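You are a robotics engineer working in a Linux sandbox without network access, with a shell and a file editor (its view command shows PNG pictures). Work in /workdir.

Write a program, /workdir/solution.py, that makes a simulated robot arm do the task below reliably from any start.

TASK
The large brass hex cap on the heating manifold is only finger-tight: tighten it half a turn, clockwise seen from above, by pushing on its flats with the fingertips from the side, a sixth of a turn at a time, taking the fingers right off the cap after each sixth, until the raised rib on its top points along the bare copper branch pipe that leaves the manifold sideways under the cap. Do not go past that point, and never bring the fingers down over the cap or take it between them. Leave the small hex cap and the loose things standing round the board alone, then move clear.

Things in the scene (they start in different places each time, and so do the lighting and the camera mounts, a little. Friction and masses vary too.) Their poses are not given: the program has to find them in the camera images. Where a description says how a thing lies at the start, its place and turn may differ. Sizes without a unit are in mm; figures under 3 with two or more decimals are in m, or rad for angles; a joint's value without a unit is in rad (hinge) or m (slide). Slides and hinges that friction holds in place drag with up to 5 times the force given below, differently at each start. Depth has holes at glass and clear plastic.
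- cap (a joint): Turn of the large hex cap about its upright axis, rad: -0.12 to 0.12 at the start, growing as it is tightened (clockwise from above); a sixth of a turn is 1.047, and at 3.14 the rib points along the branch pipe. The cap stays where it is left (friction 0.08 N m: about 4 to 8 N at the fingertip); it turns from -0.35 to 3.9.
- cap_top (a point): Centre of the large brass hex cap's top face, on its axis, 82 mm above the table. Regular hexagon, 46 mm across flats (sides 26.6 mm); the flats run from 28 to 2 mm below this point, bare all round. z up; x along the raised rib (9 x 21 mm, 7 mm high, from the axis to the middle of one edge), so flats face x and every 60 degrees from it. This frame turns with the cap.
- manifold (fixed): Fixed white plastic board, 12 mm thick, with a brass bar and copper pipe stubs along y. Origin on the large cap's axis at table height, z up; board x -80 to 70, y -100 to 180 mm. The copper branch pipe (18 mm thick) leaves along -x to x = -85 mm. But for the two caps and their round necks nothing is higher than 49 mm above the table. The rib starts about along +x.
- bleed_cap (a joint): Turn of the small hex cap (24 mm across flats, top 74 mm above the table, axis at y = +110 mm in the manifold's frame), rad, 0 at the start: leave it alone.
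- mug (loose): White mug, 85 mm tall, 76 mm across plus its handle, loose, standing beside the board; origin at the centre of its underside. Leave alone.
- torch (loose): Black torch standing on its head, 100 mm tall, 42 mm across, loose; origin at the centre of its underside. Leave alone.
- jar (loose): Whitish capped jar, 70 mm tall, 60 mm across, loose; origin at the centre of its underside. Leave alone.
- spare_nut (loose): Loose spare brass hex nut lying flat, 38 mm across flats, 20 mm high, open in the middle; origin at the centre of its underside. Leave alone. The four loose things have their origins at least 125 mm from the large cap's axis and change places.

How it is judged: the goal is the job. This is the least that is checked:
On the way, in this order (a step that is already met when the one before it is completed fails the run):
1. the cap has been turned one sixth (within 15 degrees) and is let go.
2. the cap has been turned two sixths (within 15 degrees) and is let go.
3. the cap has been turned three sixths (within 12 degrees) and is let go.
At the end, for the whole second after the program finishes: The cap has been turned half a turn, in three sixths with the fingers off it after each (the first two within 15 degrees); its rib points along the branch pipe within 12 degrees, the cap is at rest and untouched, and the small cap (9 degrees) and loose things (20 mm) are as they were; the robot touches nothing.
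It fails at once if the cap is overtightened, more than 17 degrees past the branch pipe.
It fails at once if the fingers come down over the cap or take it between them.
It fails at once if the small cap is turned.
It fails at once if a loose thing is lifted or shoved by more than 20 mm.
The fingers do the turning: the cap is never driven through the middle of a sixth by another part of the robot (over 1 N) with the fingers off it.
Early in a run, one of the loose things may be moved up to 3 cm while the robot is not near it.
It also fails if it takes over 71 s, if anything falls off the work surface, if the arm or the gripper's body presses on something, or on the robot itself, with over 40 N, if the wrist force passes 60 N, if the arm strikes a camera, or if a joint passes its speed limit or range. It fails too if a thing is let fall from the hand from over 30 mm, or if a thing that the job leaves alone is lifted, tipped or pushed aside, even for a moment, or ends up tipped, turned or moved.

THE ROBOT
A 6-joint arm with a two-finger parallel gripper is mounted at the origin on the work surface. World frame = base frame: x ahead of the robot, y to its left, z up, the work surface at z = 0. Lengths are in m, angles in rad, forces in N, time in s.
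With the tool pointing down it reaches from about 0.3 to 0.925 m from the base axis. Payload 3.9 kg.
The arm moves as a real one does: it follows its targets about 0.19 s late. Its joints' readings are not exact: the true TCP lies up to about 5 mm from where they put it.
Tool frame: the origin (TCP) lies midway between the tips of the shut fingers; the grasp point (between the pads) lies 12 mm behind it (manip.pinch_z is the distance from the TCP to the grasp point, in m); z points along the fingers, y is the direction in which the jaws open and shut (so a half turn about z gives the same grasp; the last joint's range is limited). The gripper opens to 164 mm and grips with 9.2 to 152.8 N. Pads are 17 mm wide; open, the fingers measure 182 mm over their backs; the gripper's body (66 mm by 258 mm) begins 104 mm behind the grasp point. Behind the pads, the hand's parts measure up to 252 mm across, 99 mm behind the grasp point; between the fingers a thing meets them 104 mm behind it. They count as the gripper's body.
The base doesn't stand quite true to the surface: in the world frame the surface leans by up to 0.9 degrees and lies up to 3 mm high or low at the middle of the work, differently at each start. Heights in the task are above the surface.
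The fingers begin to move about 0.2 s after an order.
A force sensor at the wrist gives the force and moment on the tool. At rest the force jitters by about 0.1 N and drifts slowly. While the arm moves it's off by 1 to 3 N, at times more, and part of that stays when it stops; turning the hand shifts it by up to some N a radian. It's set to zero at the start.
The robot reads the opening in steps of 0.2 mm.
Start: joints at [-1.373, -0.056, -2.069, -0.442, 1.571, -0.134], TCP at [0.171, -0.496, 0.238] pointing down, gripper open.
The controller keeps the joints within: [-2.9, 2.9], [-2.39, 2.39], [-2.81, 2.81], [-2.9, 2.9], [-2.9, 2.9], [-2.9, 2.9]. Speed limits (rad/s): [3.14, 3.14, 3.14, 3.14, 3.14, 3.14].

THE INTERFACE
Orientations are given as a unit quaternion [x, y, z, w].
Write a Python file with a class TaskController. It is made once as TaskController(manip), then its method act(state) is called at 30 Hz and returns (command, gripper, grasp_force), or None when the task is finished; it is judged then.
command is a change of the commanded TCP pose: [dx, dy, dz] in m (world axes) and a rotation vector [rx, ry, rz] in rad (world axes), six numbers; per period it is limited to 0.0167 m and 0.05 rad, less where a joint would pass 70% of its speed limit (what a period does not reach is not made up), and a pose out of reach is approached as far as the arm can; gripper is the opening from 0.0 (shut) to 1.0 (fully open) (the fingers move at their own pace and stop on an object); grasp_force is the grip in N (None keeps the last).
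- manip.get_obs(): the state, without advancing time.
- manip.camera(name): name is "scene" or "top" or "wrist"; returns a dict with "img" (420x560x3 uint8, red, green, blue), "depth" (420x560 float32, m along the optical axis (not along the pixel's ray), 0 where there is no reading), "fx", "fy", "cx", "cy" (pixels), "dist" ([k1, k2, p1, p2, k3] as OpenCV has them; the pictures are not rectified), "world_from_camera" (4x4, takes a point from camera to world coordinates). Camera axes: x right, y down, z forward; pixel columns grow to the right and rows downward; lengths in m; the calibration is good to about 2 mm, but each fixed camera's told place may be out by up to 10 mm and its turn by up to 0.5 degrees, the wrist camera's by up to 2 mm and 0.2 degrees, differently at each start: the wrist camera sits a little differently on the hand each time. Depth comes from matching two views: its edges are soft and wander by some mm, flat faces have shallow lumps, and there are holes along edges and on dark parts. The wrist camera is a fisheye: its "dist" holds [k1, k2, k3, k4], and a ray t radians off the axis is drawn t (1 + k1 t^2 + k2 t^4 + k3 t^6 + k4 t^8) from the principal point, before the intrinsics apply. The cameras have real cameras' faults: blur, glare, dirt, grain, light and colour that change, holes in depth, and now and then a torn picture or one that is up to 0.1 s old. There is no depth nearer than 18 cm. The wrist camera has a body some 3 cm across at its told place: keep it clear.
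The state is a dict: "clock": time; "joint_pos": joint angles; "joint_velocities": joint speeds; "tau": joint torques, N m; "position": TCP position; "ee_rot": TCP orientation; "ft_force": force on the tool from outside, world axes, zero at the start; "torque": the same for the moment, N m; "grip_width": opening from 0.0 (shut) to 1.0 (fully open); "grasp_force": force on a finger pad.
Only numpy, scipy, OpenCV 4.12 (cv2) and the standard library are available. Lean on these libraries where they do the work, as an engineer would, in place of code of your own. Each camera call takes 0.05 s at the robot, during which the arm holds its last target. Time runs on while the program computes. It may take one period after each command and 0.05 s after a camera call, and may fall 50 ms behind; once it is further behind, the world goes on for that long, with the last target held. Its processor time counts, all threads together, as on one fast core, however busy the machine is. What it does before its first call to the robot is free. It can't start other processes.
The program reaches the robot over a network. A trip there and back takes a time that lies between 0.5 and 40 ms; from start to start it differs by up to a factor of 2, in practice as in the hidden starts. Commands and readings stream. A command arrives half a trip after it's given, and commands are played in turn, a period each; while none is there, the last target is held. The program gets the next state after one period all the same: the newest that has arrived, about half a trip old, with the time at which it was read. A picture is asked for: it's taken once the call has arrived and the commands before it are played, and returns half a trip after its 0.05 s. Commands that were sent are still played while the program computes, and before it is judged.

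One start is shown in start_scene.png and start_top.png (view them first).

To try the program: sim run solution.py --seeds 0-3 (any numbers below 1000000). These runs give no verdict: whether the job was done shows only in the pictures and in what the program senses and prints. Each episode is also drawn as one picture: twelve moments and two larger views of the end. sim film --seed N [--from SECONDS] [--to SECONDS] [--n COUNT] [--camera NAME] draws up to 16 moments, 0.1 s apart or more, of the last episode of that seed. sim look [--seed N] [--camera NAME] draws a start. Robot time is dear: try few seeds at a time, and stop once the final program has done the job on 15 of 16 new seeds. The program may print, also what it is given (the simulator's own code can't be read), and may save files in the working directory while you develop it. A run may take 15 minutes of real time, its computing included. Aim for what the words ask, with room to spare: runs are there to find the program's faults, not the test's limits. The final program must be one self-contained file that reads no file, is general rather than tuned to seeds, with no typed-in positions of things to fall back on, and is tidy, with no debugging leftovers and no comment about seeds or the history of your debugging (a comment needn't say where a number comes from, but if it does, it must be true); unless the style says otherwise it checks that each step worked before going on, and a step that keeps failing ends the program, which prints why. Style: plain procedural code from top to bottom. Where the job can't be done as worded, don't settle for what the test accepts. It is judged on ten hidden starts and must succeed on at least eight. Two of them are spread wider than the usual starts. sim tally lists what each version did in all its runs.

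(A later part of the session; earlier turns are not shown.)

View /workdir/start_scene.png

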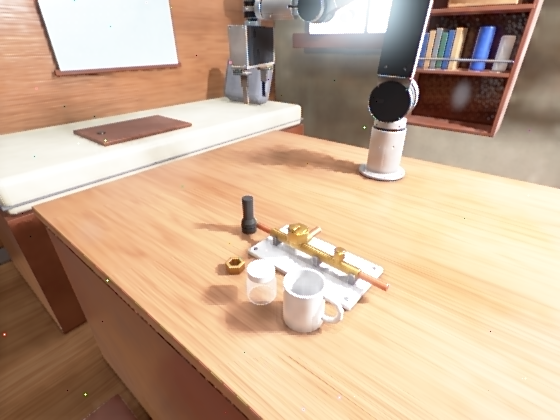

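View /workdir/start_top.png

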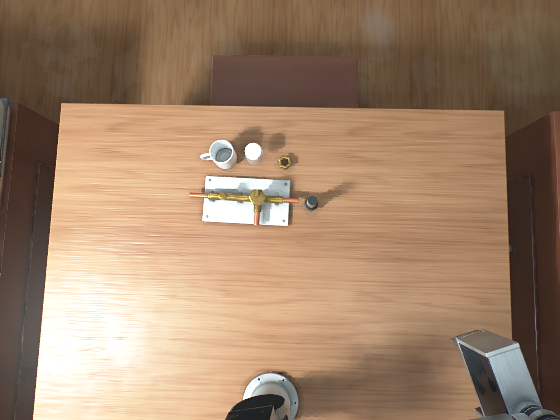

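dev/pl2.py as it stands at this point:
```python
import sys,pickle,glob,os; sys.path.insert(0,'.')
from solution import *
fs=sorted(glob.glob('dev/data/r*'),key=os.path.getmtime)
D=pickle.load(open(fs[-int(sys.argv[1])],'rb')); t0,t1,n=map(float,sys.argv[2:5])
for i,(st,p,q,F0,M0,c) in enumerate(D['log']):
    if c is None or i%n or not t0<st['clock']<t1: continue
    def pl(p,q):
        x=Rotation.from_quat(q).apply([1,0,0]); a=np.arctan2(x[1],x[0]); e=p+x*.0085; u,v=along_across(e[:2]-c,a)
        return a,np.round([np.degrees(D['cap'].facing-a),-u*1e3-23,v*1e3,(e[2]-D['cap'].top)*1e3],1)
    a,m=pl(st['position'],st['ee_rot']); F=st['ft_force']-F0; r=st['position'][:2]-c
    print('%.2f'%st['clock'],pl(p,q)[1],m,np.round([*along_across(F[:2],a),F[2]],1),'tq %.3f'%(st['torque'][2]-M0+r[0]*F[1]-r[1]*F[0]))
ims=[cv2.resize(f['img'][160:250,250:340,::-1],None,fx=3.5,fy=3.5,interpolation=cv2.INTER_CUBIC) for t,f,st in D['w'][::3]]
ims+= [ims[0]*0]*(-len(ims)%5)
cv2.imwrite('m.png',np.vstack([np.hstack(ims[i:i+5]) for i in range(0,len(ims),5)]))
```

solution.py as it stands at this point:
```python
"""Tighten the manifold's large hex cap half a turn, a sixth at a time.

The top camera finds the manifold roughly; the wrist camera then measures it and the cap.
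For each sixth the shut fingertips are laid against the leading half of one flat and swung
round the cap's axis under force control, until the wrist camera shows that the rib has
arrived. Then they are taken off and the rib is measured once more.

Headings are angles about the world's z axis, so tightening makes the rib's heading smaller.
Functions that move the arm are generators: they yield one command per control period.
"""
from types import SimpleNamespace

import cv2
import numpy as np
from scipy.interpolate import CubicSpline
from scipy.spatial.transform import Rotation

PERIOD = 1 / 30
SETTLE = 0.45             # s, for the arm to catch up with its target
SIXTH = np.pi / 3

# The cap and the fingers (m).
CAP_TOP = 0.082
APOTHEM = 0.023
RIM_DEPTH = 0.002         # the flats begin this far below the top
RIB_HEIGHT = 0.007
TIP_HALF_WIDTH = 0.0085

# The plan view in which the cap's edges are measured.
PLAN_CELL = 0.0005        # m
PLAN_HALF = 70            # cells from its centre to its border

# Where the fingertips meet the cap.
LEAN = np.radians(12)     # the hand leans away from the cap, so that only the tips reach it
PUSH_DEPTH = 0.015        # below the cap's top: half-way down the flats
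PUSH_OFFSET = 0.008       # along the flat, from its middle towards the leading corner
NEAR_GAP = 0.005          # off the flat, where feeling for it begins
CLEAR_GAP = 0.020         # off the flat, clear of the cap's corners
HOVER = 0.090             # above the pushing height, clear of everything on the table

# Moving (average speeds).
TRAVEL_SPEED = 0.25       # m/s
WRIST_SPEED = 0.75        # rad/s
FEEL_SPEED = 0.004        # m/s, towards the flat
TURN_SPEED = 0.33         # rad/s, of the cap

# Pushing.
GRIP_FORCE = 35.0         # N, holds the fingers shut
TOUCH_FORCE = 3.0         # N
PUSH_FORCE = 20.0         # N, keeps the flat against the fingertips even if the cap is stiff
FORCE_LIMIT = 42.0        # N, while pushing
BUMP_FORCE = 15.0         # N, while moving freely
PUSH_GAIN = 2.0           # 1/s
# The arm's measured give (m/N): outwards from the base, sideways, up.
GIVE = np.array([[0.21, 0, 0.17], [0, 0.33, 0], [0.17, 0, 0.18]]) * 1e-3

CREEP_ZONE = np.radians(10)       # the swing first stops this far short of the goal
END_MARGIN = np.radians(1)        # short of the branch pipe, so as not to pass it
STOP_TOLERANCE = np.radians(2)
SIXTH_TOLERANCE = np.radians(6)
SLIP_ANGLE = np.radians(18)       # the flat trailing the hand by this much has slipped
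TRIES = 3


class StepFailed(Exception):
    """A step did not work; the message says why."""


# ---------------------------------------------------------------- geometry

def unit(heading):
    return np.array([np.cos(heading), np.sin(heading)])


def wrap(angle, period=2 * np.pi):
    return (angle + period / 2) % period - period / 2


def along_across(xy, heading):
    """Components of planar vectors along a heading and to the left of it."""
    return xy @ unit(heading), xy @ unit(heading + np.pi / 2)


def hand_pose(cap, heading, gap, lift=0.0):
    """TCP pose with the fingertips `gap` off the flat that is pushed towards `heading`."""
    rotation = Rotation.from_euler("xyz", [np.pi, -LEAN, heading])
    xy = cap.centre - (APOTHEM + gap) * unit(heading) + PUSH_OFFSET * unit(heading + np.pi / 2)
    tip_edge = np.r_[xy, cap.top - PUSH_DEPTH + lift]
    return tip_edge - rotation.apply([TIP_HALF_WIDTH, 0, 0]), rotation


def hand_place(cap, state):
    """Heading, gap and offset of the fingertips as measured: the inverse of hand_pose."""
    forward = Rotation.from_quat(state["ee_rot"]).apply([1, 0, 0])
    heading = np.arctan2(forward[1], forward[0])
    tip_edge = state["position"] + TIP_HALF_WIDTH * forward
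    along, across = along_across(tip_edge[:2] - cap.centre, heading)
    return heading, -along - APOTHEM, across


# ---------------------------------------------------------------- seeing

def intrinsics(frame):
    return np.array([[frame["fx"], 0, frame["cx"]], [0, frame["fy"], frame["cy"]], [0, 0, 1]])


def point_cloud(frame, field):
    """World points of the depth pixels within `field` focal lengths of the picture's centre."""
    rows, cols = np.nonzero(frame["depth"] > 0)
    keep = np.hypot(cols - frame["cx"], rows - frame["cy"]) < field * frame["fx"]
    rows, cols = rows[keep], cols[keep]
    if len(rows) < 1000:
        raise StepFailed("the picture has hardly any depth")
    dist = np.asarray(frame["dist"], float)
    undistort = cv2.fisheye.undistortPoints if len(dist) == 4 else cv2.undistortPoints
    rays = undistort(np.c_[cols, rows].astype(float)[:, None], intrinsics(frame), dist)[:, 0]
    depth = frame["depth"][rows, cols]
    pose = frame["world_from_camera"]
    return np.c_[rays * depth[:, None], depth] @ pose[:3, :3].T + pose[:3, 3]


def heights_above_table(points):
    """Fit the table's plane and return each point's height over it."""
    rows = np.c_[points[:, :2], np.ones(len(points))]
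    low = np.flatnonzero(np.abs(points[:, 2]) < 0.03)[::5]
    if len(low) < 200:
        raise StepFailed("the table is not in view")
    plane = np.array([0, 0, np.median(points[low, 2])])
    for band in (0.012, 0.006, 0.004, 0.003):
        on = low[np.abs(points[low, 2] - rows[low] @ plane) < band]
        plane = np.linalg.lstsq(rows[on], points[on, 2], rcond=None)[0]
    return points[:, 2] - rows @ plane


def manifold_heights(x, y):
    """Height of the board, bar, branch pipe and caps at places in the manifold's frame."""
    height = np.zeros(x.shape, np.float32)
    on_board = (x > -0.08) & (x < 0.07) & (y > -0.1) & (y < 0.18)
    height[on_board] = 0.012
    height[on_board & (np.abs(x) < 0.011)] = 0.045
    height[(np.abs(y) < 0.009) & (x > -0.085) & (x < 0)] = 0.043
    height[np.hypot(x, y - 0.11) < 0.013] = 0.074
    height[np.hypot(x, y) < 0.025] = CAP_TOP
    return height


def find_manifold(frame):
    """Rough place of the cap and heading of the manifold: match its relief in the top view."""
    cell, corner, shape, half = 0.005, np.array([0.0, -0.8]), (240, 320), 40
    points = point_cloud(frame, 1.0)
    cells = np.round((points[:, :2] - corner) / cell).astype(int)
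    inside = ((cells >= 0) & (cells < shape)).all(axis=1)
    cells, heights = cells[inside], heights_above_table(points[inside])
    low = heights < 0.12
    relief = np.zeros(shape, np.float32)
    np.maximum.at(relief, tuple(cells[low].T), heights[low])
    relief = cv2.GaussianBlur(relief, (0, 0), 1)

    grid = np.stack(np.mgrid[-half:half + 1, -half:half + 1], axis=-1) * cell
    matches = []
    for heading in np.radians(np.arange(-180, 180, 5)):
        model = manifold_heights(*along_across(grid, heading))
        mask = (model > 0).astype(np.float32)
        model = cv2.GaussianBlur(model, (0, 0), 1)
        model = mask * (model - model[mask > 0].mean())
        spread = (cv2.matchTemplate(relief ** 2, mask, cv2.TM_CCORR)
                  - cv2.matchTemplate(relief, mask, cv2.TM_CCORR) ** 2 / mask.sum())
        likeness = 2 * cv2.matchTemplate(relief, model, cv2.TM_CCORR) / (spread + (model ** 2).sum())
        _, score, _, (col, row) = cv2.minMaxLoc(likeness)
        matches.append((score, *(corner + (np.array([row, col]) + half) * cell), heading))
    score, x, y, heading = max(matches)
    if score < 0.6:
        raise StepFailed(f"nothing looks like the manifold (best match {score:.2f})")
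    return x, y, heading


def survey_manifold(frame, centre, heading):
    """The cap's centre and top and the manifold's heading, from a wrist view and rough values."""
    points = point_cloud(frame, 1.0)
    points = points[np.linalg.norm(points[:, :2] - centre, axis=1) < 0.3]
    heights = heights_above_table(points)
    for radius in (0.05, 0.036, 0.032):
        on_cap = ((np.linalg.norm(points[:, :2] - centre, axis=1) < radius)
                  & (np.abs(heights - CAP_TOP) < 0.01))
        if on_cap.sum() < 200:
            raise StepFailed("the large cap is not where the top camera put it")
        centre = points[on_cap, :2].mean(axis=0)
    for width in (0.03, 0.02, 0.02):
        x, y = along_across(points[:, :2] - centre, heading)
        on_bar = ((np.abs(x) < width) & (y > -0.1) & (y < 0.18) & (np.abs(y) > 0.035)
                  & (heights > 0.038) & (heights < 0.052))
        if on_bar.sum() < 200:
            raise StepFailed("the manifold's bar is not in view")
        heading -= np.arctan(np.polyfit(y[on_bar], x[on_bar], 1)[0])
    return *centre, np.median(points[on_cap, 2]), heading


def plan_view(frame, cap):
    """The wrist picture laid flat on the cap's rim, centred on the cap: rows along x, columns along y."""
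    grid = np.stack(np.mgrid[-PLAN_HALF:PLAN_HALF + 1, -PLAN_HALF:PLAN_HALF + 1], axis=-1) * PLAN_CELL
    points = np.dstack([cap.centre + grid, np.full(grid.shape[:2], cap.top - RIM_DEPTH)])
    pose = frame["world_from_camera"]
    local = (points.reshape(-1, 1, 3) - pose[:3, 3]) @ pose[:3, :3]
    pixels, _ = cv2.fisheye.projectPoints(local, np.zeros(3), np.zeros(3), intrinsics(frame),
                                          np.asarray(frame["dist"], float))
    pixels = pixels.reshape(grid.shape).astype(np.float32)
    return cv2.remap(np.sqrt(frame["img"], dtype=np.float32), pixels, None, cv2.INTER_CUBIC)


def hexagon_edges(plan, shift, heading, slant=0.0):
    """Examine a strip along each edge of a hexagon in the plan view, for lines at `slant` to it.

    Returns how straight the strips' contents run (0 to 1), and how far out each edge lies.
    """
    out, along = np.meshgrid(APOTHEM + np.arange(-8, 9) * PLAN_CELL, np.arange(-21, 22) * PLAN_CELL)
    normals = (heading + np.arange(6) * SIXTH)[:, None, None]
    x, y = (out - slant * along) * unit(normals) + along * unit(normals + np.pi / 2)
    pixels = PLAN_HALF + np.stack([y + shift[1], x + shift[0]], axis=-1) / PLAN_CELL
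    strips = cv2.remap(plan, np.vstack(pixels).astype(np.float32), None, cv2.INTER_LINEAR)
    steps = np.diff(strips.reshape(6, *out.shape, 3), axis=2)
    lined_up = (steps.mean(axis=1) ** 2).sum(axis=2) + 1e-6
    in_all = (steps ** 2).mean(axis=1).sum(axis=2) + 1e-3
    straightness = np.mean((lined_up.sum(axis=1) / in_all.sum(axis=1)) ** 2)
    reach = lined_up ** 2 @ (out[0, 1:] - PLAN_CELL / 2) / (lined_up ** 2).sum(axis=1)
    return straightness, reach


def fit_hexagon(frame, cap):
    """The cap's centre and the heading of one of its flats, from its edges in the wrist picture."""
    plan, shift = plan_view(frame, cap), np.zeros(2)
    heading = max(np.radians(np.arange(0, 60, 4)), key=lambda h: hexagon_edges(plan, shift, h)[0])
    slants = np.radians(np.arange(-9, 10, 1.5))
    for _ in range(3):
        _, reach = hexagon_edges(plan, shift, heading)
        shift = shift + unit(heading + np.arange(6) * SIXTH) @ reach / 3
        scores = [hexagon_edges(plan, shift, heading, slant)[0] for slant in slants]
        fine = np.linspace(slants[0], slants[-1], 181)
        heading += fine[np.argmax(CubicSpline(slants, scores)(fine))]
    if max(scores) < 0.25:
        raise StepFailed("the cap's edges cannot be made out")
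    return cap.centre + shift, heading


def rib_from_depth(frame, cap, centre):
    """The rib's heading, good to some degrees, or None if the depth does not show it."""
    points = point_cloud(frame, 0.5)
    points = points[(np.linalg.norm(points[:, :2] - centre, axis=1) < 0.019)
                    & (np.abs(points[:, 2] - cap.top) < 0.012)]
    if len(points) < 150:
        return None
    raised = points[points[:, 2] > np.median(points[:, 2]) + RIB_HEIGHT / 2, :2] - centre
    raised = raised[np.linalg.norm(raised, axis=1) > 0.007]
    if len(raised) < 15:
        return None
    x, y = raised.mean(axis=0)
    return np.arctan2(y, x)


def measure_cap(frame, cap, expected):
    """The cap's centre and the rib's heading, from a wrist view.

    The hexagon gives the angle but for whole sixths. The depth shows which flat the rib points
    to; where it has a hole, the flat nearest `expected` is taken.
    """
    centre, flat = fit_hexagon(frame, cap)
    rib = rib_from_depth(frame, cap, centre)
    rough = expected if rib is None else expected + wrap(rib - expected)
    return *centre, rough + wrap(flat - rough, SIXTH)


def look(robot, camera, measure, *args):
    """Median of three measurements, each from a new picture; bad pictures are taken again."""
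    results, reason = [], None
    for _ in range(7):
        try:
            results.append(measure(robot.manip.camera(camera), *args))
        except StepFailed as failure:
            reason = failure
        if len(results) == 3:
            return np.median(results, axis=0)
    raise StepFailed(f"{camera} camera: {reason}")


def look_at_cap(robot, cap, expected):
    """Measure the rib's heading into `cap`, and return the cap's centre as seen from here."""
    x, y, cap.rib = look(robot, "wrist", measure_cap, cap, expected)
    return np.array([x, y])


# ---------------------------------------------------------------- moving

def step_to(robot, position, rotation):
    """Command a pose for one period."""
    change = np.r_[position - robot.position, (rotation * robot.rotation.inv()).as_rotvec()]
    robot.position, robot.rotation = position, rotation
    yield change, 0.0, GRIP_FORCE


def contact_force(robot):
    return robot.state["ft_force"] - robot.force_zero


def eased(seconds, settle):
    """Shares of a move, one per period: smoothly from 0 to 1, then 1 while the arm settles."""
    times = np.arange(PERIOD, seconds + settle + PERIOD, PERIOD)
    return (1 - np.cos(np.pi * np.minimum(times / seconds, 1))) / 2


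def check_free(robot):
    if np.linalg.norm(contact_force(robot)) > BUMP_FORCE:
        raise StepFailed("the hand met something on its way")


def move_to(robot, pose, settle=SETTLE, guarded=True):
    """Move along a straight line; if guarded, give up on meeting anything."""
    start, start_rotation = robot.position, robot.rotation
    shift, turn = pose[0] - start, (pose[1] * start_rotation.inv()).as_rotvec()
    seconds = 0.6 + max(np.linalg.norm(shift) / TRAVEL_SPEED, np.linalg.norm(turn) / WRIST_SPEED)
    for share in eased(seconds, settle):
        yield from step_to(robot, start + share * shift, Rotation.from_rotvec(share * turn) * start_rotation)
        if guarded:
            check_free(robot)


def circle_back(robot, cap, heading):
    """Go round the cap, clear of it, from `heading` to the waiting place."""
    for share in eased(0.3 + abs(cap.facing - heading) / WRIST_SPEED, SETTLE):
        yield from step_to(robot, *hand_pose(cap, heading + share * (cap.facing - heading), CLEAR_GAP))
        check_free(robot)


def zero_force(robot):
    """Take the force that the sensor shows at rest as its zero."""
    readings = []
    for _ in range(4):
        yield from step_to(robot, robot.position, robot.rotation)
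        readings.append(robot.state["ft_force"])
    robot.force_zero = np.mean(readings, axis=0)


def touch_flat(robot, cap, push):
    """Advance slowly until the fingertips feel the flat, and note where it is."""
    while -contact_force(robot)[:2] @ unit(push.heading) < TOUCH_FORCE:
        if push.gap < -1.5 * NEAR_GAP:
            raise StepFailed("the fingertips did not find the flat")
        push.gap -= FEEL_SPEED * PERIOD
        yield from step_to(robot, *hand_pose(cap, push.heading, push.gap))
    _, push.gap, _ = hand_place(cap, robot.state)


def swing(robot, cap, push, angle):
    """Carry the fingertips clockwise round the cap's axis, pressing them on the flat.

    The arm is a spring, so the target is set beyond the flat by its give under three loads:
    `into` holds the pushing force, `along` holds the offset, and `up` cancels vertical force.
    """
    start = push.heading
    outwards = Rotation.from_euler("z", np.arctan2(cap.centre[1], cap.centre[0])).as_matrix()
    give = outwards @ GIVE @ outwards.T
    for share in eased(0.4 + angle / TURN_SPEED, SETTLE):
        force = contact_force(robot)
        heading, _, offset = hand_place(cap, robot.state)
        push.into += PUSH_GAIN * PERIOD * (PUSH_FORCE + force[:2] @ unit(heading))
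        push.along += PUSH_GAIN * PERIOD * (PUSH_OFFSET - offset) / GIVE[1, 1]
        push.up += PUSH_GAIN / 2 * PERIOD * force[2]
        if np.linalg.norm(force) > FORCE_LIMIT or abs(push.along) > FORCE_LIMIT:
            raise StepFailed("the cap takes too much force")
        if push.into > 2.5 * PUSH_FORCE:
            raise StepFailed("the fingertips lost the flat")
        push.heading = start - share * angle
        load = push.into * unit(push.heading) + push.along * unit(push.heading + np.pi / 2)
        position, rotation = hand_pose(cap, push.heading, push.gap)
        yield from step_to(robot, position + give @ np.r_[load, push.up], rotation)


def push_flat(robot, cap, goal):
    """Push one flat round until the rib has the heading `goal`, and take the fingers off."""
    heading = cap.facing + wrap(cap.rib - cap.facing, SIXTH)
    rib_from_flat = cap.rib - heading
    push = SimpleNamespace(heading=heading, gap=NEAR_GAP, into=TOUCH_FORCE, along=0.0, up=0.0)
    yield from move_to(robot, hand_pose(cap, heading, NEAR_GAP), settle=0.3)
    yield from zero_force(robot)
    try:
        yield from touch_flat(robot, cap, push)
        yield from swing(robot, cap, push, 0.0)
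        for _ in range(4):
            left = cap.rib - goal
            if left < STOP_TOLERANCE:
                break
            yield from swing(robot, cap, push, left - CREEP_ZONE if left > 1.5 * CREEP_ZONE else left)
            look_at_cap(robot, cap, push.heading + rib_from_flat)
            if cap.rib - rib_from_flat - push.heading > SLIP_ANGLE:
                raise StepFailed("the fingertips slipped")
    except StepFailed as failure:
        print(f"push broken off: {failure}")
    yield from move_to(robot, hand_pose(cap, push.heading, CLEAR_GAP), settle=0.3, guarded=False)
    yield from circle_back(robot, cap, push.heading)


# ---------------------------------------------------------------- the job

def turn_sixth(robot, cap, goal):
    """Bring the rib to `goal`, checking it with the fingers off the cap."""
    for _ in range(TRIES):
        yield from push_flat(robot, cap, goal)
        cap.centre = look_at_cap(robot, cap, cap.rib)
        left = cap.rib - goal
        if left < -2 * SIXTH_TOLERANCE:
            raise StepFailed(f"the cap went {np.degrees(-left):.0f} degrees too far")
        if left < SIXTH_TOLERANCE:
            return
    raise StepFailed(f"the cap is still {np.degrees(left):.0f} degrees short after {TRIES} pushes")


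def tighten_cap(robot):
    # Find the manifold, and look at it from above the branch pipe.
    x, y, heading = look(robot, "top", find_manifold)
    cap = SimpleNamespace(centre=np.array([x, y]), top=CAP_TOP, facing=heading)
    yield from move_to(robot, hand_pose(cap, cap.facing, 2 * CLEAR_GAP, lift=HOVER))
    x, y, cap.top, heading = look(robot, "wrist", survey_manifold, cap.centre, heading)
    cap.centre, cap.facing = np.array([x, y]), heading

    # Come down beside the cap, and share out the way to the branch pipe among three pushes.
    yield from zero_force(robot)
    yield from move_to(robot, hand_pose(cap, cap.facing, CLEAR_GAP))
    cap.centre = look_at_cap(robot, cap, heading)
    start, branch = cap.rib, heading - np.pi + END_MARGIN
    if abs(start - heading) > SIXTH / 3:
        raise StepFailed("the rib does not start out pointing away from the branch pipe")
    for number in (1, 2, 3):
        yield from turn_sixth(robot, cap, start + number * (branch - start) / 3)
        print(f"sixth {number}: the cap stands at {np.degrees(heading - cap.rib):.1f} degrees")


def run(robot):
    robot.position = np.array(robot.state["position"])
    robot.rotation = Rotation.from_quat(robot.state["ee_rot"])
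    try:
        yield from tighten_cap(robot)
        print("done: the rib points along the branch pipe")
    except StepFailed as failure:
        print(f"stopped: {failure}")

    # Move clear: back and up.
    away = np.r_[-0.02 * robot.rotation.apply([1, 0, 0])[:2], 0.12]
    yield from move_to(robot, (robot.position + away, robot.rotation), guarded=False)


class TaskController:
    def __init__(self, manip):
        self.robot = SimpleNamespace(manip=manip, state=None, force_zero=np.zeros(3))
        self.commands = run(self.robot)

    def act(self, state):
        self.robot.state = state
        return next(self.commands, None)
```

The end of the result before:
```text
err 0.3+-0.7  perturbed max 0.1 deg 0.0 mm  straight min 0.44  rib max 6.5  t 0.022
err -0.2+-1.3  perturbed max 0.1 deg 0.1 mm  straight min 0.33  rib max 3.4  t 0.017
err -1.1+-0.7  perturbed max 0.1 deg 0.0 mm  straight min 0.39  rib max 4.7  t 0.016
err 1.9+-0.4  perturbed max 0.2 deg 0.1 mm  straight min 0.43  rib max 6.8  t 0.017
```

```bash
cd /workdir; sed -i 's/max(scores) < 0.25/max(scores) < 0.18/' solution.py; sed -n '1,100p;245,420p' solution.py; awk 'length>110' solution.py
```

```bash
cd /workdir; sim run solution.py --seeds 100-103
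```

```text
"""Tighten the manifold's large hex cap half a turn, a sixth at a time.

The top camera finds the manifold roughly; the wrist camera then measures it and the cap.
For each sixth the shut fingertips are laid against the leading half of one flat and swung
round the cap's axis under force control, until the wrist camera shows that the rib has
arrived. Then they are taken off and the rib is measured once more.

Headings are angles about the world's z axis, so tightening makes the rib's heading smaller.
Functions that move the arm are generators: they yield one command per control period.
"""
from types import SimpleNamespace

import cv2
import numpy as np
from scipy.interpolate import CubicSpline
from scipy.spatial.transform import Rotation

PERIOD = 1 / 30
SETTLE = 0.45             # s, for the arm to catch up with its target
SIXTH = np.pi / 3

# The cap and the fingers (m).
CAP_TOP = 0.082
APOTHEM = 0.023
RIM_DEPTH = 0.002         # the flats begin this far below the top
RIB_HEIGHT = 0.007
TIP_HALF_WIDTH = 0.0085

# The plan view in which the cap's edges are measured.
PLAN_CELL = 0.0005        # m
PLAN_HALF = 70            # cells from its centre to its border

# Where the fingertips meet the cap.
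LEAN = np.radians(12)     # the hand leans away from the cap, so that only the tips reach it
PUSH_DEPTH = 0.015        # below the cap's top: half-way down the flats
PUSH_OFFSET = 0.008       # along the flat, from its middle towards the leading corner
NEAR_GAP = 0.005          # off the flat, where feeling for it begins
CLEAR_GAP = 0.020         # off the flat, clear of the cap's corners
HOVER = 0.090             # above the pushing height, clear of everything on the table

# Moving (average speeds).
TRAVEL_SPEED = 0.25       # m/s
WRIST_SPEED = 0.75        # rad/s
FEEL_SPEED = 0.004        # m/s, towards the flat
TURN_SPEED = 0.33         # rad/s, of the cap

# Pushing.
GRIP_FORCE = 35.0         # N, holds the fingers shut
TOUCH_FORCE = 3.0         # N
PUSH_FORCE = 20.0         # N, keeps the flat against the fingertips even if the cap is stiff
FORCE_LIMIT = 42.0        # N, while pushing
BUMP_FORCE = 15.0         # N, while moving freely
PUSH_GAIN = 2.0           # 1/s
# The arm's measured give (m/N): outwards from the base, sideways, up.
GIVE = np.array([[0.21, 0, 0.17], [0, 0.33, 0], [0.17, 0, 0.18]]) * 1e-3

CREEP_ZONE = np.radians(10)       # the swing first stops this far short of the goal
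END_MARGIN = np.radians(1)        # short of the branch pipe, so as not to pass it
STOP_TOLERANCE = np.radians(2)
SIXTH_TOLERANCE = np.radians(6)
SLIP_ANGLE = np.radians(18)       # the flat trailing the hand by this much has slipped
TRIES = 3


class StepFailed(Exception):
    """A step did not work; the message says why."""


# ---------------------------------------------------------------- geometry

def unit(heading):
    return np.array([np.cos(heading), np.sin(heading)])


def wrap(angle, period=2 * np.pi):
    return (angle + period / 2) % period - period / 2


def along_across(xy, heading):
    """Components of planar vectors along a heading and to the left of it."""
    return xy @ unit(heading), xy @ unit(heading + np.pi / 2)


def hand_pose(cap, heading, gap, lift=0.0):
    """TCP pose with the fingertips `gap` off the flat that is pushed towards `heading`."""
    rotation = Rotation.from_euler("xyz", [np.pi, -LEAN, heading])
    xy = cap.centre - (APOTHEM + gap) * unit(heading) + PUSH_OFFSET * unit(heading + np.pi / 2)
    tip_edge = np.r_[xy, cap.top - PUSH_DEPTH + lift]
    return tip_edge - rotation.apply([TIP_HALF_WIDTH, 0, 0]), rotation


def hand_place(cap, state):
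    """Heading, gap and offset of the fingertips as measured: the inverse of hand_pose."""
    forward = Rotation.from_quat(state["ee_rot"]).apply([1, 0, 0])
    heading = np.arctan2(forward[1], forward[0])
    tip_edge = state["position"] + TIP_HALF_WIDTH * forward
    along, across = along_across(tip_edge[:2] - cap.centre, heading)
    return heading, -along - APOTHEM, across


    """The rib's heading, good to some degrees, or None if the depth does not show it."""
    points = point_cloud(frame, 0.5)
    points = points[(np.linalg.norm(points[:, :2] - centre, axis=1) < 0.019)
                    & (np.abs(points[:, 2] - cap.top) < 0.012)]
    if len(points) < 150:
        return None
    raised = points[points[:, 2] > np.median(points[:, 2]) + RIB_HEIGHT / 2, :2] - centre
    raised = raised[np.linalg.norm(raised, axis=1) > 0.007]
    if len(raised) < 15:
        return None
    x, y = raised.mean(axis=0)
    return np.arctan2(y, x)


def measure_cap(frame, cap, expected):
    """The cap's centre and the rib's heading, from a wrist view.

    The hexagon gives the angle but for whole sixths. The depth shows which flat the rib points
    to; where it has a hole, the flat nearest `expected` is taken.
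    """
    centre, flat = fit_hexagon(frame, cap)
    rib = rib_from_depth(frame, cap, centre)
    rough = expected if rib is None else expected + wrap(rib - expected)
    return *centre, rough + wrap(flat - rough, SIXTH)


def look(robot, camera, measure, *args):
    """Median of three measurements, each from a new picture; bad pictures are taken again."""
    results, reason = [], None
    for _ in range(7):
        try:
            results.append(measure(robot.manip.camera(camera), *args))
        except StepFailed as failure:
            reason = failure
        if len(results) == 3:
            return np.median(results, axis=0)
    raise StepFailed(f"{camera} camera: {reason}")


def look_at_cap(robot, cap, expected):
    """Measure the rib's heading into `cap`, and return the cap's centre as seen from here."""
    x, y, cap.rib = look(robot, "wrist", measure_cap, cap, expected)
    return np.array([x, y])


# ---------------------------------------------------------------- moving

def step_to(robot, position, rotation):
    """Command a pose for one period."""
    change = np.r_[position - robot.position, (rotation * robot.rotation.inv()).as_rotvec()]
    robot.position, robot.rotation = position, rotation
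    yield change, 0.0, GRIP_FORCE


def contact_force(robot):
    return robot.state["ft_force"] - robot.force_zero


def eased(seconds, settle):
    """Shares of a move, one per period: smoothly from 0 to 1, then 1 while the arm settles."""
    times = np.arange(PERIOD, seconds + settle + PERIOD, PERIOD)
    return (1 - np.cos(np.pi * np.minimum(times / seconds, 1))) / 2


def check_free(robot):
    if np.linalg.norm(contact_force(robot)) > BUMP_FORCE:
        raise StepFailed("the hand met something on its way")


def move_to(robot, pose, settle=SETTLE, guarded=True):
    """Move along a straight line; if guarded, give up on meeting anything."""
    start, start_rotation = robot.position, robot.rotation
    shift, turn = pose[0] - start, (pose[1] * start_rotation.inv()).as_rotvec()
    seconds = 0.6 + max(np.linalg.norm(shift) / TRAVEL_SPEED, np.linalg.norm(turn) / WRIST_SPEED)
    for share in eased(seconds, settle):
        yield from step_to(robot, start + share * shift, Rotation.from_rotvec(share * turn) * start_rotation)
        if guarded:
            check_free(robot)


def circle_back(robot, cap, heading):
    """Go round the cap, clear of it, from `heading` to the waiting place."""
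    for share in eased(0.3 + abs(cap.facing - heading) / WRIST_SPEED, SETTLE):
        yield from step_to(robot, *hand_pose(cap, heading + share * (cap.facing - heading), CLEAR_GAP))
        check_free(robot)


def zero_force(robot):
    """Take the force that the sensor shows at rest as its zero."""
    readings = []
    for _ in range(4):
        yield from step_to(robot, robot.position, robot.rotation)
        readings.append(robot.state["ft_force"])
    robot.force_zero = np.mean(readings, axis=0)


def touch_flat(robot, cap, push):
    """Advance slowly until the fingertips feel the flat, and note where it is."""
    while -contact_force(robot)[:2] @ unit(push.heading) < TOUCH_FORCE:
        if push.gap < -1.5 * NEAR_GAP:
            raise StepFailed("the fingertips did not find the flat")
        push.gap -= FEEL_SPEED * PERIOD
        yield from step_to(robot, *hand_pose(cap, push.heading, push.gap))
    _, push.gap, _ = hand_place(cap, robot.state)


def swing(robot, cap, push, angle):
    """Carry the fingertips clockwise round the cap's axis, pressing them on the flat.

    The arm is a spring, so the target is set beyond the flat by its give under three loads:
    `into` holds the pushing force, `along` holds the offset, and `up` cancels vertical force.
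    """
    start = push.heading
    outwards = Rotation.from_euler("z", np.arctan2(cap.centre[1], cap.centre[0])).as_matrix()
    give = outwards @ GIVE @ outwards.T
    for share in eased(0.4 + angle / TURN_SPEED, SETTLE):
        force = contact_force(robot)
        heading, _, offset = hand_place(cap, robot.state)
        push.into += PUSH_GAIN * PERIOD * (PUSH_FORCE + force[:2] @ unit(heading))
        push.along += PUSH_GAIN * PERIOD * (PUSH_OFFSET - offset) / GIVE[1, 1]
        push.up += PUSH_GAIN / 2 * PERIOD * force[2]
        if np.linalg.norm(force) > FORCE_LIMIT or abs(push.along) > FORCE_LIMIT:
            raise StepFailed("the cap takes too much force")
        if push.into > 2.5 * PUSH_FORCE:
            raise StepFailed("the fingertips lost the flat")
        push.heading = start - share * angle
        load = push.into * unit(push.heading) + push.along * unit(push.heading + np.pi / 2)
        position, rotation = hand_pose(cap, push.heading, push.gap)
        yield from step_to(robot, position + give @ np.r_[load, push.up], rotation)


def push_flat(robot, cap, goal):
    """Push one flat round until the rib has the heading `goal`, and take the fingers off."""
    heading = cap.facing + wrap(cap.rib - cap.facing, SIXTH)
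    rib_from_flat = cap.rib - heading
    push = SimpleNamespace(heading=heading, gap=NEAR_GAP, into=TOUCH_FORCE, along=0.0, up=0.0)
    yield from move_to(robot, hand_pose(cap, heading, NEAR_GAP), settle=0.3)
    yield from zero_force(robot)
    try:
        yield from touch_flat(robot, cap, push)
        yield from swing(robot, cap, push, 0.0)
        for _ in range(4):
            left = cap.rib - goal
            if left < STOP_TOLERANCE:
                break
            yield from swing(robot, cap, push, left - CREEP_ZONE if left > 1.5 * CREEP_ZONE else left)
            look_at_cap(robot, cap, push.heading + rib_from_flat)
            if cap.rib - rib_from_flat - push.heading > SLIP_ANGLE:
                raise StepFailed("the fingertips slipped")
    except StepFailed as failure:
        print(f"push broken off: {failure}")
    yield from move_to(robot, hand_pose(cap, push.heading, CLEAR_GAP), settle=0.3, guarded=False)
    yield from circle_back(robot, cap, push.heading)


# ---------------------------------------------------------------- the job

def turn_sixth(robot, cap, goal):
    """Bring the rib to `goal`, checking it with the fingers off the cap."""
    for _ in range(TRIES):
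        yield from push_flat(robot, cap, goal)
        cap.centre = look_at_cap(robot, cap, cap.rib)
        left = cap.rib - goal
        if left < -2 * SIXTH_TOLERANCE:
            raise StepFailed(f"the cap went {np.degrees(-left):.0f} degrees too far")
        if left < SIXTH_TOLERANCE:
            return
    raise StepFailed(f"the cap is still {np.degrees(left):.0f} degrees short after {TRIES} pushes")


def tighten_cap(robot):
    # Find the manifold, and look at it from above the branch pipe.
    x, y, heading = look(robot, "top", find_manifold)
    cap = SimpleNamespace(centre=np.array([x, y]), top=CAP_TOP, facing=heading)
    yield from move_to(robot, hand_pose(cap, cap.facing, 2 * CLEAR_GAP, lift=HOVER))
    x, y, cap.top, heading = look(robot, "wrist", survey_manifold, cap.centre, heading)
```

```text
seed 100: ran (46.77 s, 0.45 s of it while the program computed)
  peaks (forces smoothed over 0.04 s; joint_speed as a share of its limit): {'wrist_N': 24.5, 'joint_speed': 0.36}
  printed:
    sixth 1: the cap stands at 61.3 degrees
    sixth 2: the cap stands at 119.4 degrees
    sixth 3: the cap stands at 178.3 degrees
    done: the rib points along the branch pipe
seed 101: ran (46.64 s, 0.46 s of it while the program computed)
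  peaks (forces smoothed over 0.04 s; joint_speed as a share of its limit): {'wrist_N': 26.45, 'joint_speed': 0.35}
  printed:
    sixth 1: the cap stands at 62.7 degrees
    sixth 2: the cap stands at 120.6 degrees
    sixth 3: the cap stands at 178.1 degrees
    done: the rib points along the branch pipe
seed 102: ran (42.53 s, 0.44 s of it while the program computed)
  peaks (forces smoothed over 0.04 s; joint_speed as a share of its limit): {'wrist_N': 24.45, 'joint_speed': 0.36}
  printed:
    sixth 1: the cap stands at 60.7 degrees
    sixth 2: the cap stands at 119.5 degrees
    sixth 3: the cap stands at 179.0 degrees
    done: the rib points along the branch pipe
seed 103: ran (44.68 s, 0.44 s of it while the program computed)
  peaks (forces smoothed over 0.04 s; joint_speed as a share of its limit): {'wrist_N': 28.1, 'joint_speed': 0.34}
  printed:
    sixth 1: the cap stands at 60.9 degrees
    sixth 2: the cap stands at 119.6 degrees
    sixth 3: the cap stands at 179.2 degrees
    done: the rib points along the branch pipe
seed 100 drawn, picture: /workdir/pics/film_12_100.png
seed 101 drawn, picture: /workdir/pics/film_12_101.png
seed 102 drawn, picture: /workdir/pics/film_12_102.png
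seed 103 drawn, picture: /workdir/pics/film_12_103.png
4 run
```

View /workdir/pics/film_12_103.png

```bash
cd /workdir; sim film --seed 103 --from 4 --to 18 --n 12 --camera scene
```

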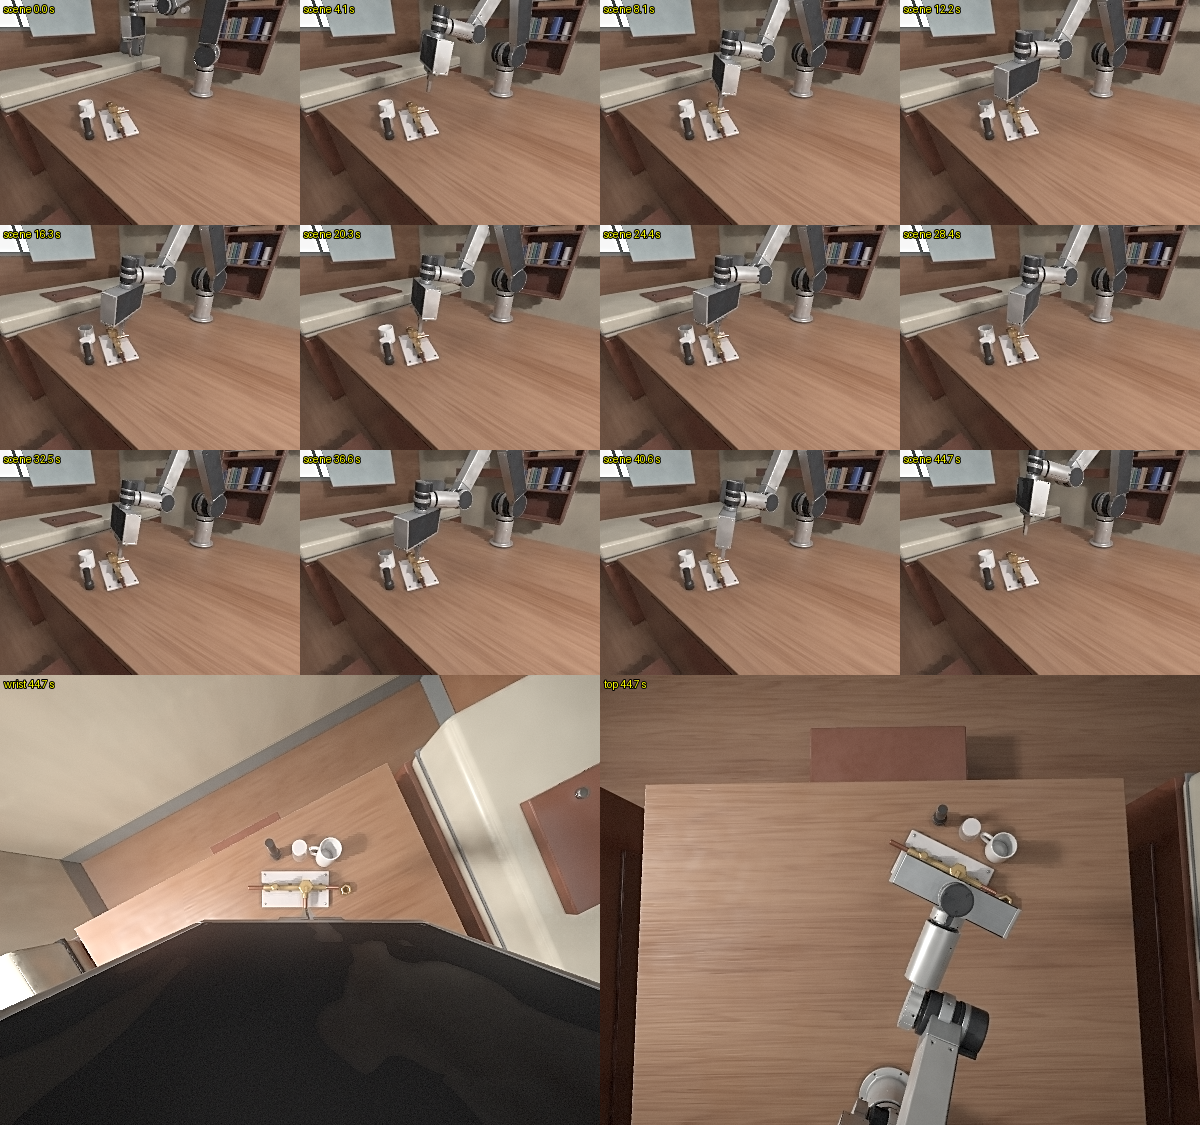

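```text
picture: /workdir/pics/part_0_103.png
```

```bash
cd /workdir; sim run solution.py --seeds 104-109 | grep -v drawn
```

```text
seed 104: ran (45.6 s, 0.42 s of it while the program computed)
  peaks (forces smoothed over 0.04 s; joint_speed as a share of its limit): {'wrist_N': 30.63, 'joint_speed': 0.34}
  printed:
    sixth 1: the cap stands at 61.8 degrees
    sixth 2: the cap stands at 121.0 degrees
    sixth 3: the cap stands at 179.5 degrees
    done: the rib points along the branch pipe
seed 105: ran (45.27 s, 0.45 s of it while the program computed)
  peaks (forces smoothed over 0.04 s; joint_speed as a share of its limit): {'wrist_N': 31.74, 'joint_speed': 0.35}
  printed:
    sixth 1: the cap stands at 64.5 degrees
    sixth 2: the cap stands at 120.0 degrees
    sixth 3: the cap stands at 179.0 degrees
    done: the rib points along the branch pipe
seed 106: ran (44.76 s, 0.41 s of it while the program computed)
  peaks (forces smoothed over 0.04 s; joint_speed as a share of its limit): {'wrist_N': 35.66, 'joint_speed': 0.38}
  printed:
    sixth 1: the cap stands at 59.3 degrees
    sixth 2: the cap stands at 119.2 degrees
    sixth 3: the cap stands at 178.6 degrees
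    done: the rib points along the branch pipe
seed 107: ran (45.35 s, 0.4 s of it while the program computed)
  peaks (forces smoothed over 0.04 s; joint_speed as a share of its limit): {'wrist_N': 24.18, 'joint_speed': 0.35}
  printed:
    sixth 1: the cap stands at 59.9 degrees
    sixth 2: the cap stands at 120.1 degrees
    sixth 3: the cap stands at 177.6 degrees
    done: the rib points along the branch pipe
seed 108: ran (46.63 s, 0.41 s of it while the program computed)
  peaks (forces smoothed over 0.04 s; joint_speed as a share of its limit): {'wrist_N': 27.72, 'joint_speed': 0.34}
  printed:
    sixth 1: the cap stands at 54.6 degrees
    sixth 2: the cap stands at 116.3 degrees
    sixth 3: the cap stands at 176.9 degrees
    done: the rib points along the branch pipe
seed 109: ran (44.13 s, 0.4 s of it while the program computed)
  peaks (forces smoothed over 0.04 s; joint_speed as a share of its limit): {'wrist_N': 37.17, 'joint_speed': 0.36}
  printed:
    sixth 1: the cap stands at 58.3 degrees
    sixth 2: the cap stands at 117.9 degrees
    sixth 3: the cap stands at 177.9 degrees
    done: the rib points along the branch pipe
6 run
```

```bash
cd /workdir; cat solution.py dev/tail.py > dev/logged.py; sim run dev/logged.py --seeds 109; python3 dev/pl2.py 1 7.5 15 3; python3 - <<'E'
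import pickle,glob,os,numpy as np
D=pickle.load(open(max(glob.glob('dev/data/r*'),key=os.path.getmtime),'rb'))
F=np.array([np.linalg.norm(l[0]['ft_force']) for l in D['log']]);T=np.array([l[0]['clock'] for l in D['log']])
print(T[F>32].round(1))
E
```

```text
seed 109: ran (42.89 s, 0.43 s of it while the program computed)
  peaks (forces smoothed over 0.04 s; joint_speed as a share of its limit): {'wrist_N': 37.06, 'joint_speed': 0.36}
  printed:
      t 6.3 cap -2.5 hand 0.0 c [464.8 175.8] F [-0.1 -0.1 -0.1]
      t 13.4 cap 55.0 hand 47.8 c [463.1 176.1] F [-20.3   7.3   6.3]
      t 14.7 cap 57.5 hand 50.8 c [462.9 176. ] F [-19.9   7.3   5.8]
      t 17.9 cap 58.0 hand 0.0 c [464.9 175.9] F [ 0.2  0.1 -0.1]
    sixth 1: the cap stands at 58.0 degrees
      t 24.9 cap 115.5 hand 48.3 c [463.1 175.9] F [-20.    7.1   5.8]
      t 26.2 cap 118.1 hand 51.3 c [463.  175.9] F [-19.7   7.8   5.1]
      t 29.4 cap 117.8 hand 0.0 c [464.8 175.5] F [-0.4  0.1 -0.1]
    sixth 2: the cap stands at 117.8 degrees
      t 36.6 cap 177.4 hand 48.8 c [462.8 175.8] F [-20.3   7.4   6.8]
      t 39.7 cap 176.6 hand 0.0 c [464.9 175.8] F [ 0.1  0.1 -0.3]
    sixth 3: the cap stands at 176.6 degrees
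    done: the rib points along the branch pipe
seed 109 drawn, picture: /workdir/pics/film_19_109.png
1 run
7.57 [ -2.5   5.    8.  -15. ] [ -2.5   5.3   7.6 -14.5] [0.1 0.1 0.1] tq -0.007
7.67 [ -2.5   4.9   8.  -15. ] [ -2.5   5.1   7.6 -14.5] [ 0.  -0.1  0.1] tq 0.007
7.77 [ -2.5   4.5   8.  -15. ] [ -2.5   5.1   7.6 -14.5] [-0.2 -0.1  0.1] tq 0.010
7.87 [ -2.5   4.1   8.  -15. ] [ -2.5   5.    7.6 -14.5] [-0.2  0.1  0. ] tq 0.001
7.97 [ -2.5   3.7   8.  -15. ] [ -2.5   4.6   7.5 -14.5] [-0.1 -0.2 -0.1] tq 0.013
8.07 [ -2.5   3.3   8.  -15. ] [ -2.5   4.3   7.5 -14.5] [-0.4 -0.3 -0.1] tq 0.019
8.17 [ -2.5   2.9   8.  -15. ] [ -2.5   3.9   7.4 -14.5] [-0.4 -0.2 -0.1] tq 0.012
8.27 [ -2.5   2.5   8.  -15. ] [ -2.5   3.5   7.4 -14.5] [-0.1 -0.3 -0.2] tq 0.009
8.37 [ -2.5   2.1   8.  -15. ] [ -2.5   3.1   7.3 -14.5] [ 0.1 -0.4 -0.1] tq 0.004
8.47 [ -2.5   1.7   8.  -15. ] [ -2.5   2.7   7.3 -14.5] [ 0.2 -0.4 -0. ] tq 0.006
8.57 [ -2.5   1.3   8.  -15. ] [ -2.5   2.3   7.3 -14.5] [ 0.2 -0.3 -0.1] tq -0.001
8.67 [ -2.5   0.9   8.  -15. ] [ -2.5   1.9   7.4 -14.5] [-0.1 -0.3 -0.3] tq 0.007
8.77 [ -2.5   0.5   8.  -15. ] [ -2.5   1.5   7.5 -14.5] [-0.2 -0.2 -0.3] tq 0.007
8.87 [ -2.5   0.1   8.  -15. ] [ -2.5   1.1   7.6 -14.5] [-0.  -0.2 -0.3] tq -0.000
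8.97 [ -2.5  -0.3   8.  -15. ] [ -2.5   0.8   7.6 -14.6] [-1.7 -0.6  1.3] tq -0.012
9.07 [ -2.5  -0.6   8.1 -13.9] [ -2.5   0.6   7.6 -14.7] [-6.9 -0.7  5.7] tq 0.039
9.17 [ -2.5  -1.2   8.1 -13.4] [ -2.5   0.5   7.6 -14.7] [-10.3  -0.9   9.9] tq 0.076
9.27 [ -2.5  -1.8   8.2 -12.9] [ -2.5   0.5   7.6 -14.7] [-10.2  -0.9   7.4] tq 0.058
9.37 [ -2.5  -2.3   8.3 -12.5] [ -2.5   0.5   7.6 -14.6] [-10.8  -1.4   5. ] tq 0.060
9.47 [ -2.5  -2.7   8.3 -12.1] [ -2.5   0.5   7.7 -14.6] [-12.1  -1.4   3.6] tq 0.060
9.57 [ -2.5  -3.    8.4 -11.8] [ -2.5   0.5   7.7 -14.5] [-13.5  -1.6   2.4] tq 0.059
9.67 [ -2.5  -3.3   8.5 -11.6] [ -2.5   0.4   7.7 -14.5] [-14.7  -1.7   1.8] tq 0.053
9.77 [ -2.5  -3.5   8.5 -11.4] [ -2.5   0.4   7.7 -14.5] [-15.6  -1.9   1.2] tq 0.057
9.87 [ -2.5  -3.7   8.6 -11.3] [ -2.5   0.4   7.7 -14.5] [-16.4  -2.    0.4] tq 0.058
9.97 [ -2.3  -3.8   8.6 -11.2] [ -2.5   0.4   7.8 -14.5] [-17.   -2.2  -0.3] tq 0.056
10.07 [ -1.8  -3.9   8.7 -11.1] [ -2.5   0.3   7.8 -14.5] [-17.5  -2.3  -0.4] tq 0.051
10.17 [ -1.1  -4.    8.7 -11. ] [ -2.3   0.3   7.8 -14.5] [-18.2  -2.4  -0.6] tq 0.056
10.27 [ -0.1  -4.    8.7 -11. ] [ -1.9   0.3   7.8 -14.5] [-19.2  -2.2  -0.3] tq 0.055
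10.37 [  1.1  -4.1   8.7 -10.9] [ -1.3   0.4   7.8 -14.5] [-19.1  -2.8  -1.7] tq 0.062
10.47 [  2.6  -4.1   8.6 -11. ] [ -0.4   0.4   7.8 -14.4] [-18.2  -2.8  -3.8] tq 0.043
10.57 [  4.2  -4.1   8.6 -11. ] [  0.7   0.5   7.8 -14.4] [-17.7  -2.8  -6.1] tq 0.029
10.67 [  6.1  -4.    8.6 -11. ] [  2.1   0.6   7.8 -14.4] [-19.   -2.7  -6. ] tq 0.058
10.77 [  8.1  -4.    8.5 -11.1] [  3.6   0.6   7.8 -14.4] [-20.5  -3.1  -4.3] tq 0.078
10.87 [ 10.3  -3.9   8.4 -11.2] [  5.3   0.7   7.8 -14.5] [-22.   -2.8  -2.5] tq 0.053
10.97 [ 12.6  -3.8   8.4 -11.4] [  7.3   0.8   7.9 -14.5] [-23.5  -2.6  -0.1] tq 0.058
11.07 [ 15.   -3.7   8.4 -11.5] [  9.4   0.8   7.9 -14.5] [-24.6  -2.6   1.9] tq 0.037
11.17 [ 17.5  -3.5   8.4 -11.6] [ 11.6   0.9   8.  -14.6] [-26.7  -3.5   5.2] tq 0.048
11.27 [ 20.1  -3.3   8.4 -11.8] [ 13.9   1.    8.1 -14.7] [-29.5  -3.7  11.5] tq 0.018
11.37 [ 22.7  -3.    8.6 -11.9] [ 16.4   1.1   8.2 -14.8] [-31.9  -4.1  14.7] tq -0.009
11.47 [ 25.2  -2.8   8.7 -12. ] [ 18.9   1.2   8.3 -14.8] [-30.9  -5.1  16.5] tq -0.051
11.57 [ 27.8  -2.5   8.9 -12.1] [ 21.4   1.3   8.4 -14.9] [-30.6  -5.2  16.4] tq -0.091
11.67 [ 30.3  -2.3   9.1 -12.1] [ 24.    1.5   8.6 -14.9] [-30.   -6.1  15. ] tq -0.107
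11.77 [ 32.7  -2.    9.3 -12.2] [ 26.5   1.6   8.7 -14.9] [-28.4  -5.8  14.6] tq -0.133
11.87 [ 35.   -1.9   9.4 -12.2] [ 29.    1.8   9.  -14.9] [-26.4  -5.3  13.3] tq -0.139
11.97 [ 37.2  -1.8   9.4 -12.2] [ 31.5   1.9   9.1 -14.9] [-24.5  -5.1  11.3] tq -0.144
12.07 [ 39.3  -1.7   9.4 -12.2] [ 33.8   2.1   9.3 -14.8] [-23.9  -5.7  10.2] tq -0.114
12.17 [ 41.1  -1.6   9.4 -12.2] [ 36.    2.2   9.4 -14.8] [-22.4  -5.4   9.3] tq -0.117
12.27 [ 42.8  -1.7   9.4 -12.2] [ 38.1   2.3   9.4 -14.8] [-21.6  -5.5   8.1] tq -0.117
12.37 [ 44.3  -1.7   9.3 -12.2] [ 40.1   2.4   9.4 -14.8] [-21.2  -5.1   7.7] tq -0.129
12.47 [ 45.5  -1.7   9.3 -12.2] [ 41.8   2.5   9.4 -14.8] [-21.3  -5.2   7.2] tq -0.120
12.57 [ 46.5  -1.8   9.2 -12.2] [ 43.3   2.5   9.4 -14.8] [-20.9  -5.1   7.1] tq -0.121
12.67 [ 47.2  -1.8   9.1 -12.2] [ 44.7   2.6   9.3 -14.8] [-20.4  -4.6   7.1] tq -0.142
12.77 [ 47.7  -1.9   9.1 -12.2] [ 45.8   2.6   9.3 -14.8] [-20.8  -4.6   7. ] tq -0.136
12.87 [ 48.   -2.    9.  -12.2] [ 46.6   2.7   9.2 -14.8] [-20.8  -5.2   6.9] tq -0.107
12.97 [ 48.   -2.    8.9 -12.2] [ 47.2   2.7   9.2 -14.8] [-20.8  -4.6   7.1] tq -0.125
13.07 [ 48.   -2.1   8.8 -12.2] [ 47.6   2.7   9.2 -14.8] [-21.2  -4.8   6.9] tq -0.116
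13.17 [ 48.   -2.1   8.7 -12.2] [ 47.7   2.7   9.1 -14.8] [-21.4  -4.6   7. ] tq -0.117
13.27 [ 48.   -2.2   8.7 -12.2] [ 47.8   2.7   9.1 -14.8] [-21.3  -4.5   6.8] tq -0.117
13.37 [ 48.   -2.2   8.6 -12.1] [ 47.8   2.7   9.1 -14.8] [-21.2  -4.2   6.3] tq -0.104
13.72 [ 48.2  -2.2   8.6 -12.2] [ 47.8   2.7   9.1 -14.8] [-21.   -4.1   5.8] tq -0.109
13.82 [ 48.8  -2.2   8.5 -12.2] [ 47.8   2.7   9.  -14.8] [-20.6  -3.8   6.1] tq -0.090
13.92 [ 49.7  -2.2   8.5 -12.2] [ 48.    2.7   9.  -14.8] [-21.6  -3.9   7. ] tq -0.118
14.02 [ 50.4  -2.1   8.6 -12.2] [ 48.5   2.7   8.8 -14.8] [-22.3  -5.    7.7] tq -0.137
14.12 [ 50.9  -2.    8.6 -12.1] [ 49.2   2.7   8.8 -14.8] [-22.2  -4.6   7.9] tq -0.149
14.22 [ 51.   -2.    8.7 -12.1] [ 49.9   2.7   8.8 -14.8] [-21.9  -5.    7.4] tq -0.138
14.32 [ 51.   -2.    8.7 -12.1] [ 50.4   2.8   8.7 -14.8] [-21.3  -5.    6.6] tq -0.126
14.42 [ 51.   -2.1   8.6 -12.1] [ 50.7   2.8   8.7 -14.8] [-20.9  -5.4   6.5] tq -0.128
14.52 [ 51.   -2.1   8.6 -12. ] [ 50.8   2.8   8.7 -14.8] [-20.7  -5.3   6.2] tq -0.130
14.62 [ 51.   -2.1   8.6 -12. ] [ 50.8   2.8   8.7 -14.8] [-20.7  -5.1   6.1] tq -0.138
14.97 [ 51.   -1.6   8.6 -12. ] [ 50.8   2.8   8.7 -14.7] [-20.2  -4.7   5. ] tq -0.123
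[11.3 11.3 11.3 11.4 11.4 11.4 11.5 11.5 11.5 11.6 11.6 11.6 11.7 11.7
 11.7 11.8 22.8 22.8 22.9 22.9 23.  23.  23.  23.  23.1 23.1 23.2 23.2
 23.2 23.2 34.4 34.5 34.5 34.5 34.6 34.6 34.6 34.7 34.7 34.7 34.8 34.8
 34.8 34.9 34.9 34.9 35. ]
```

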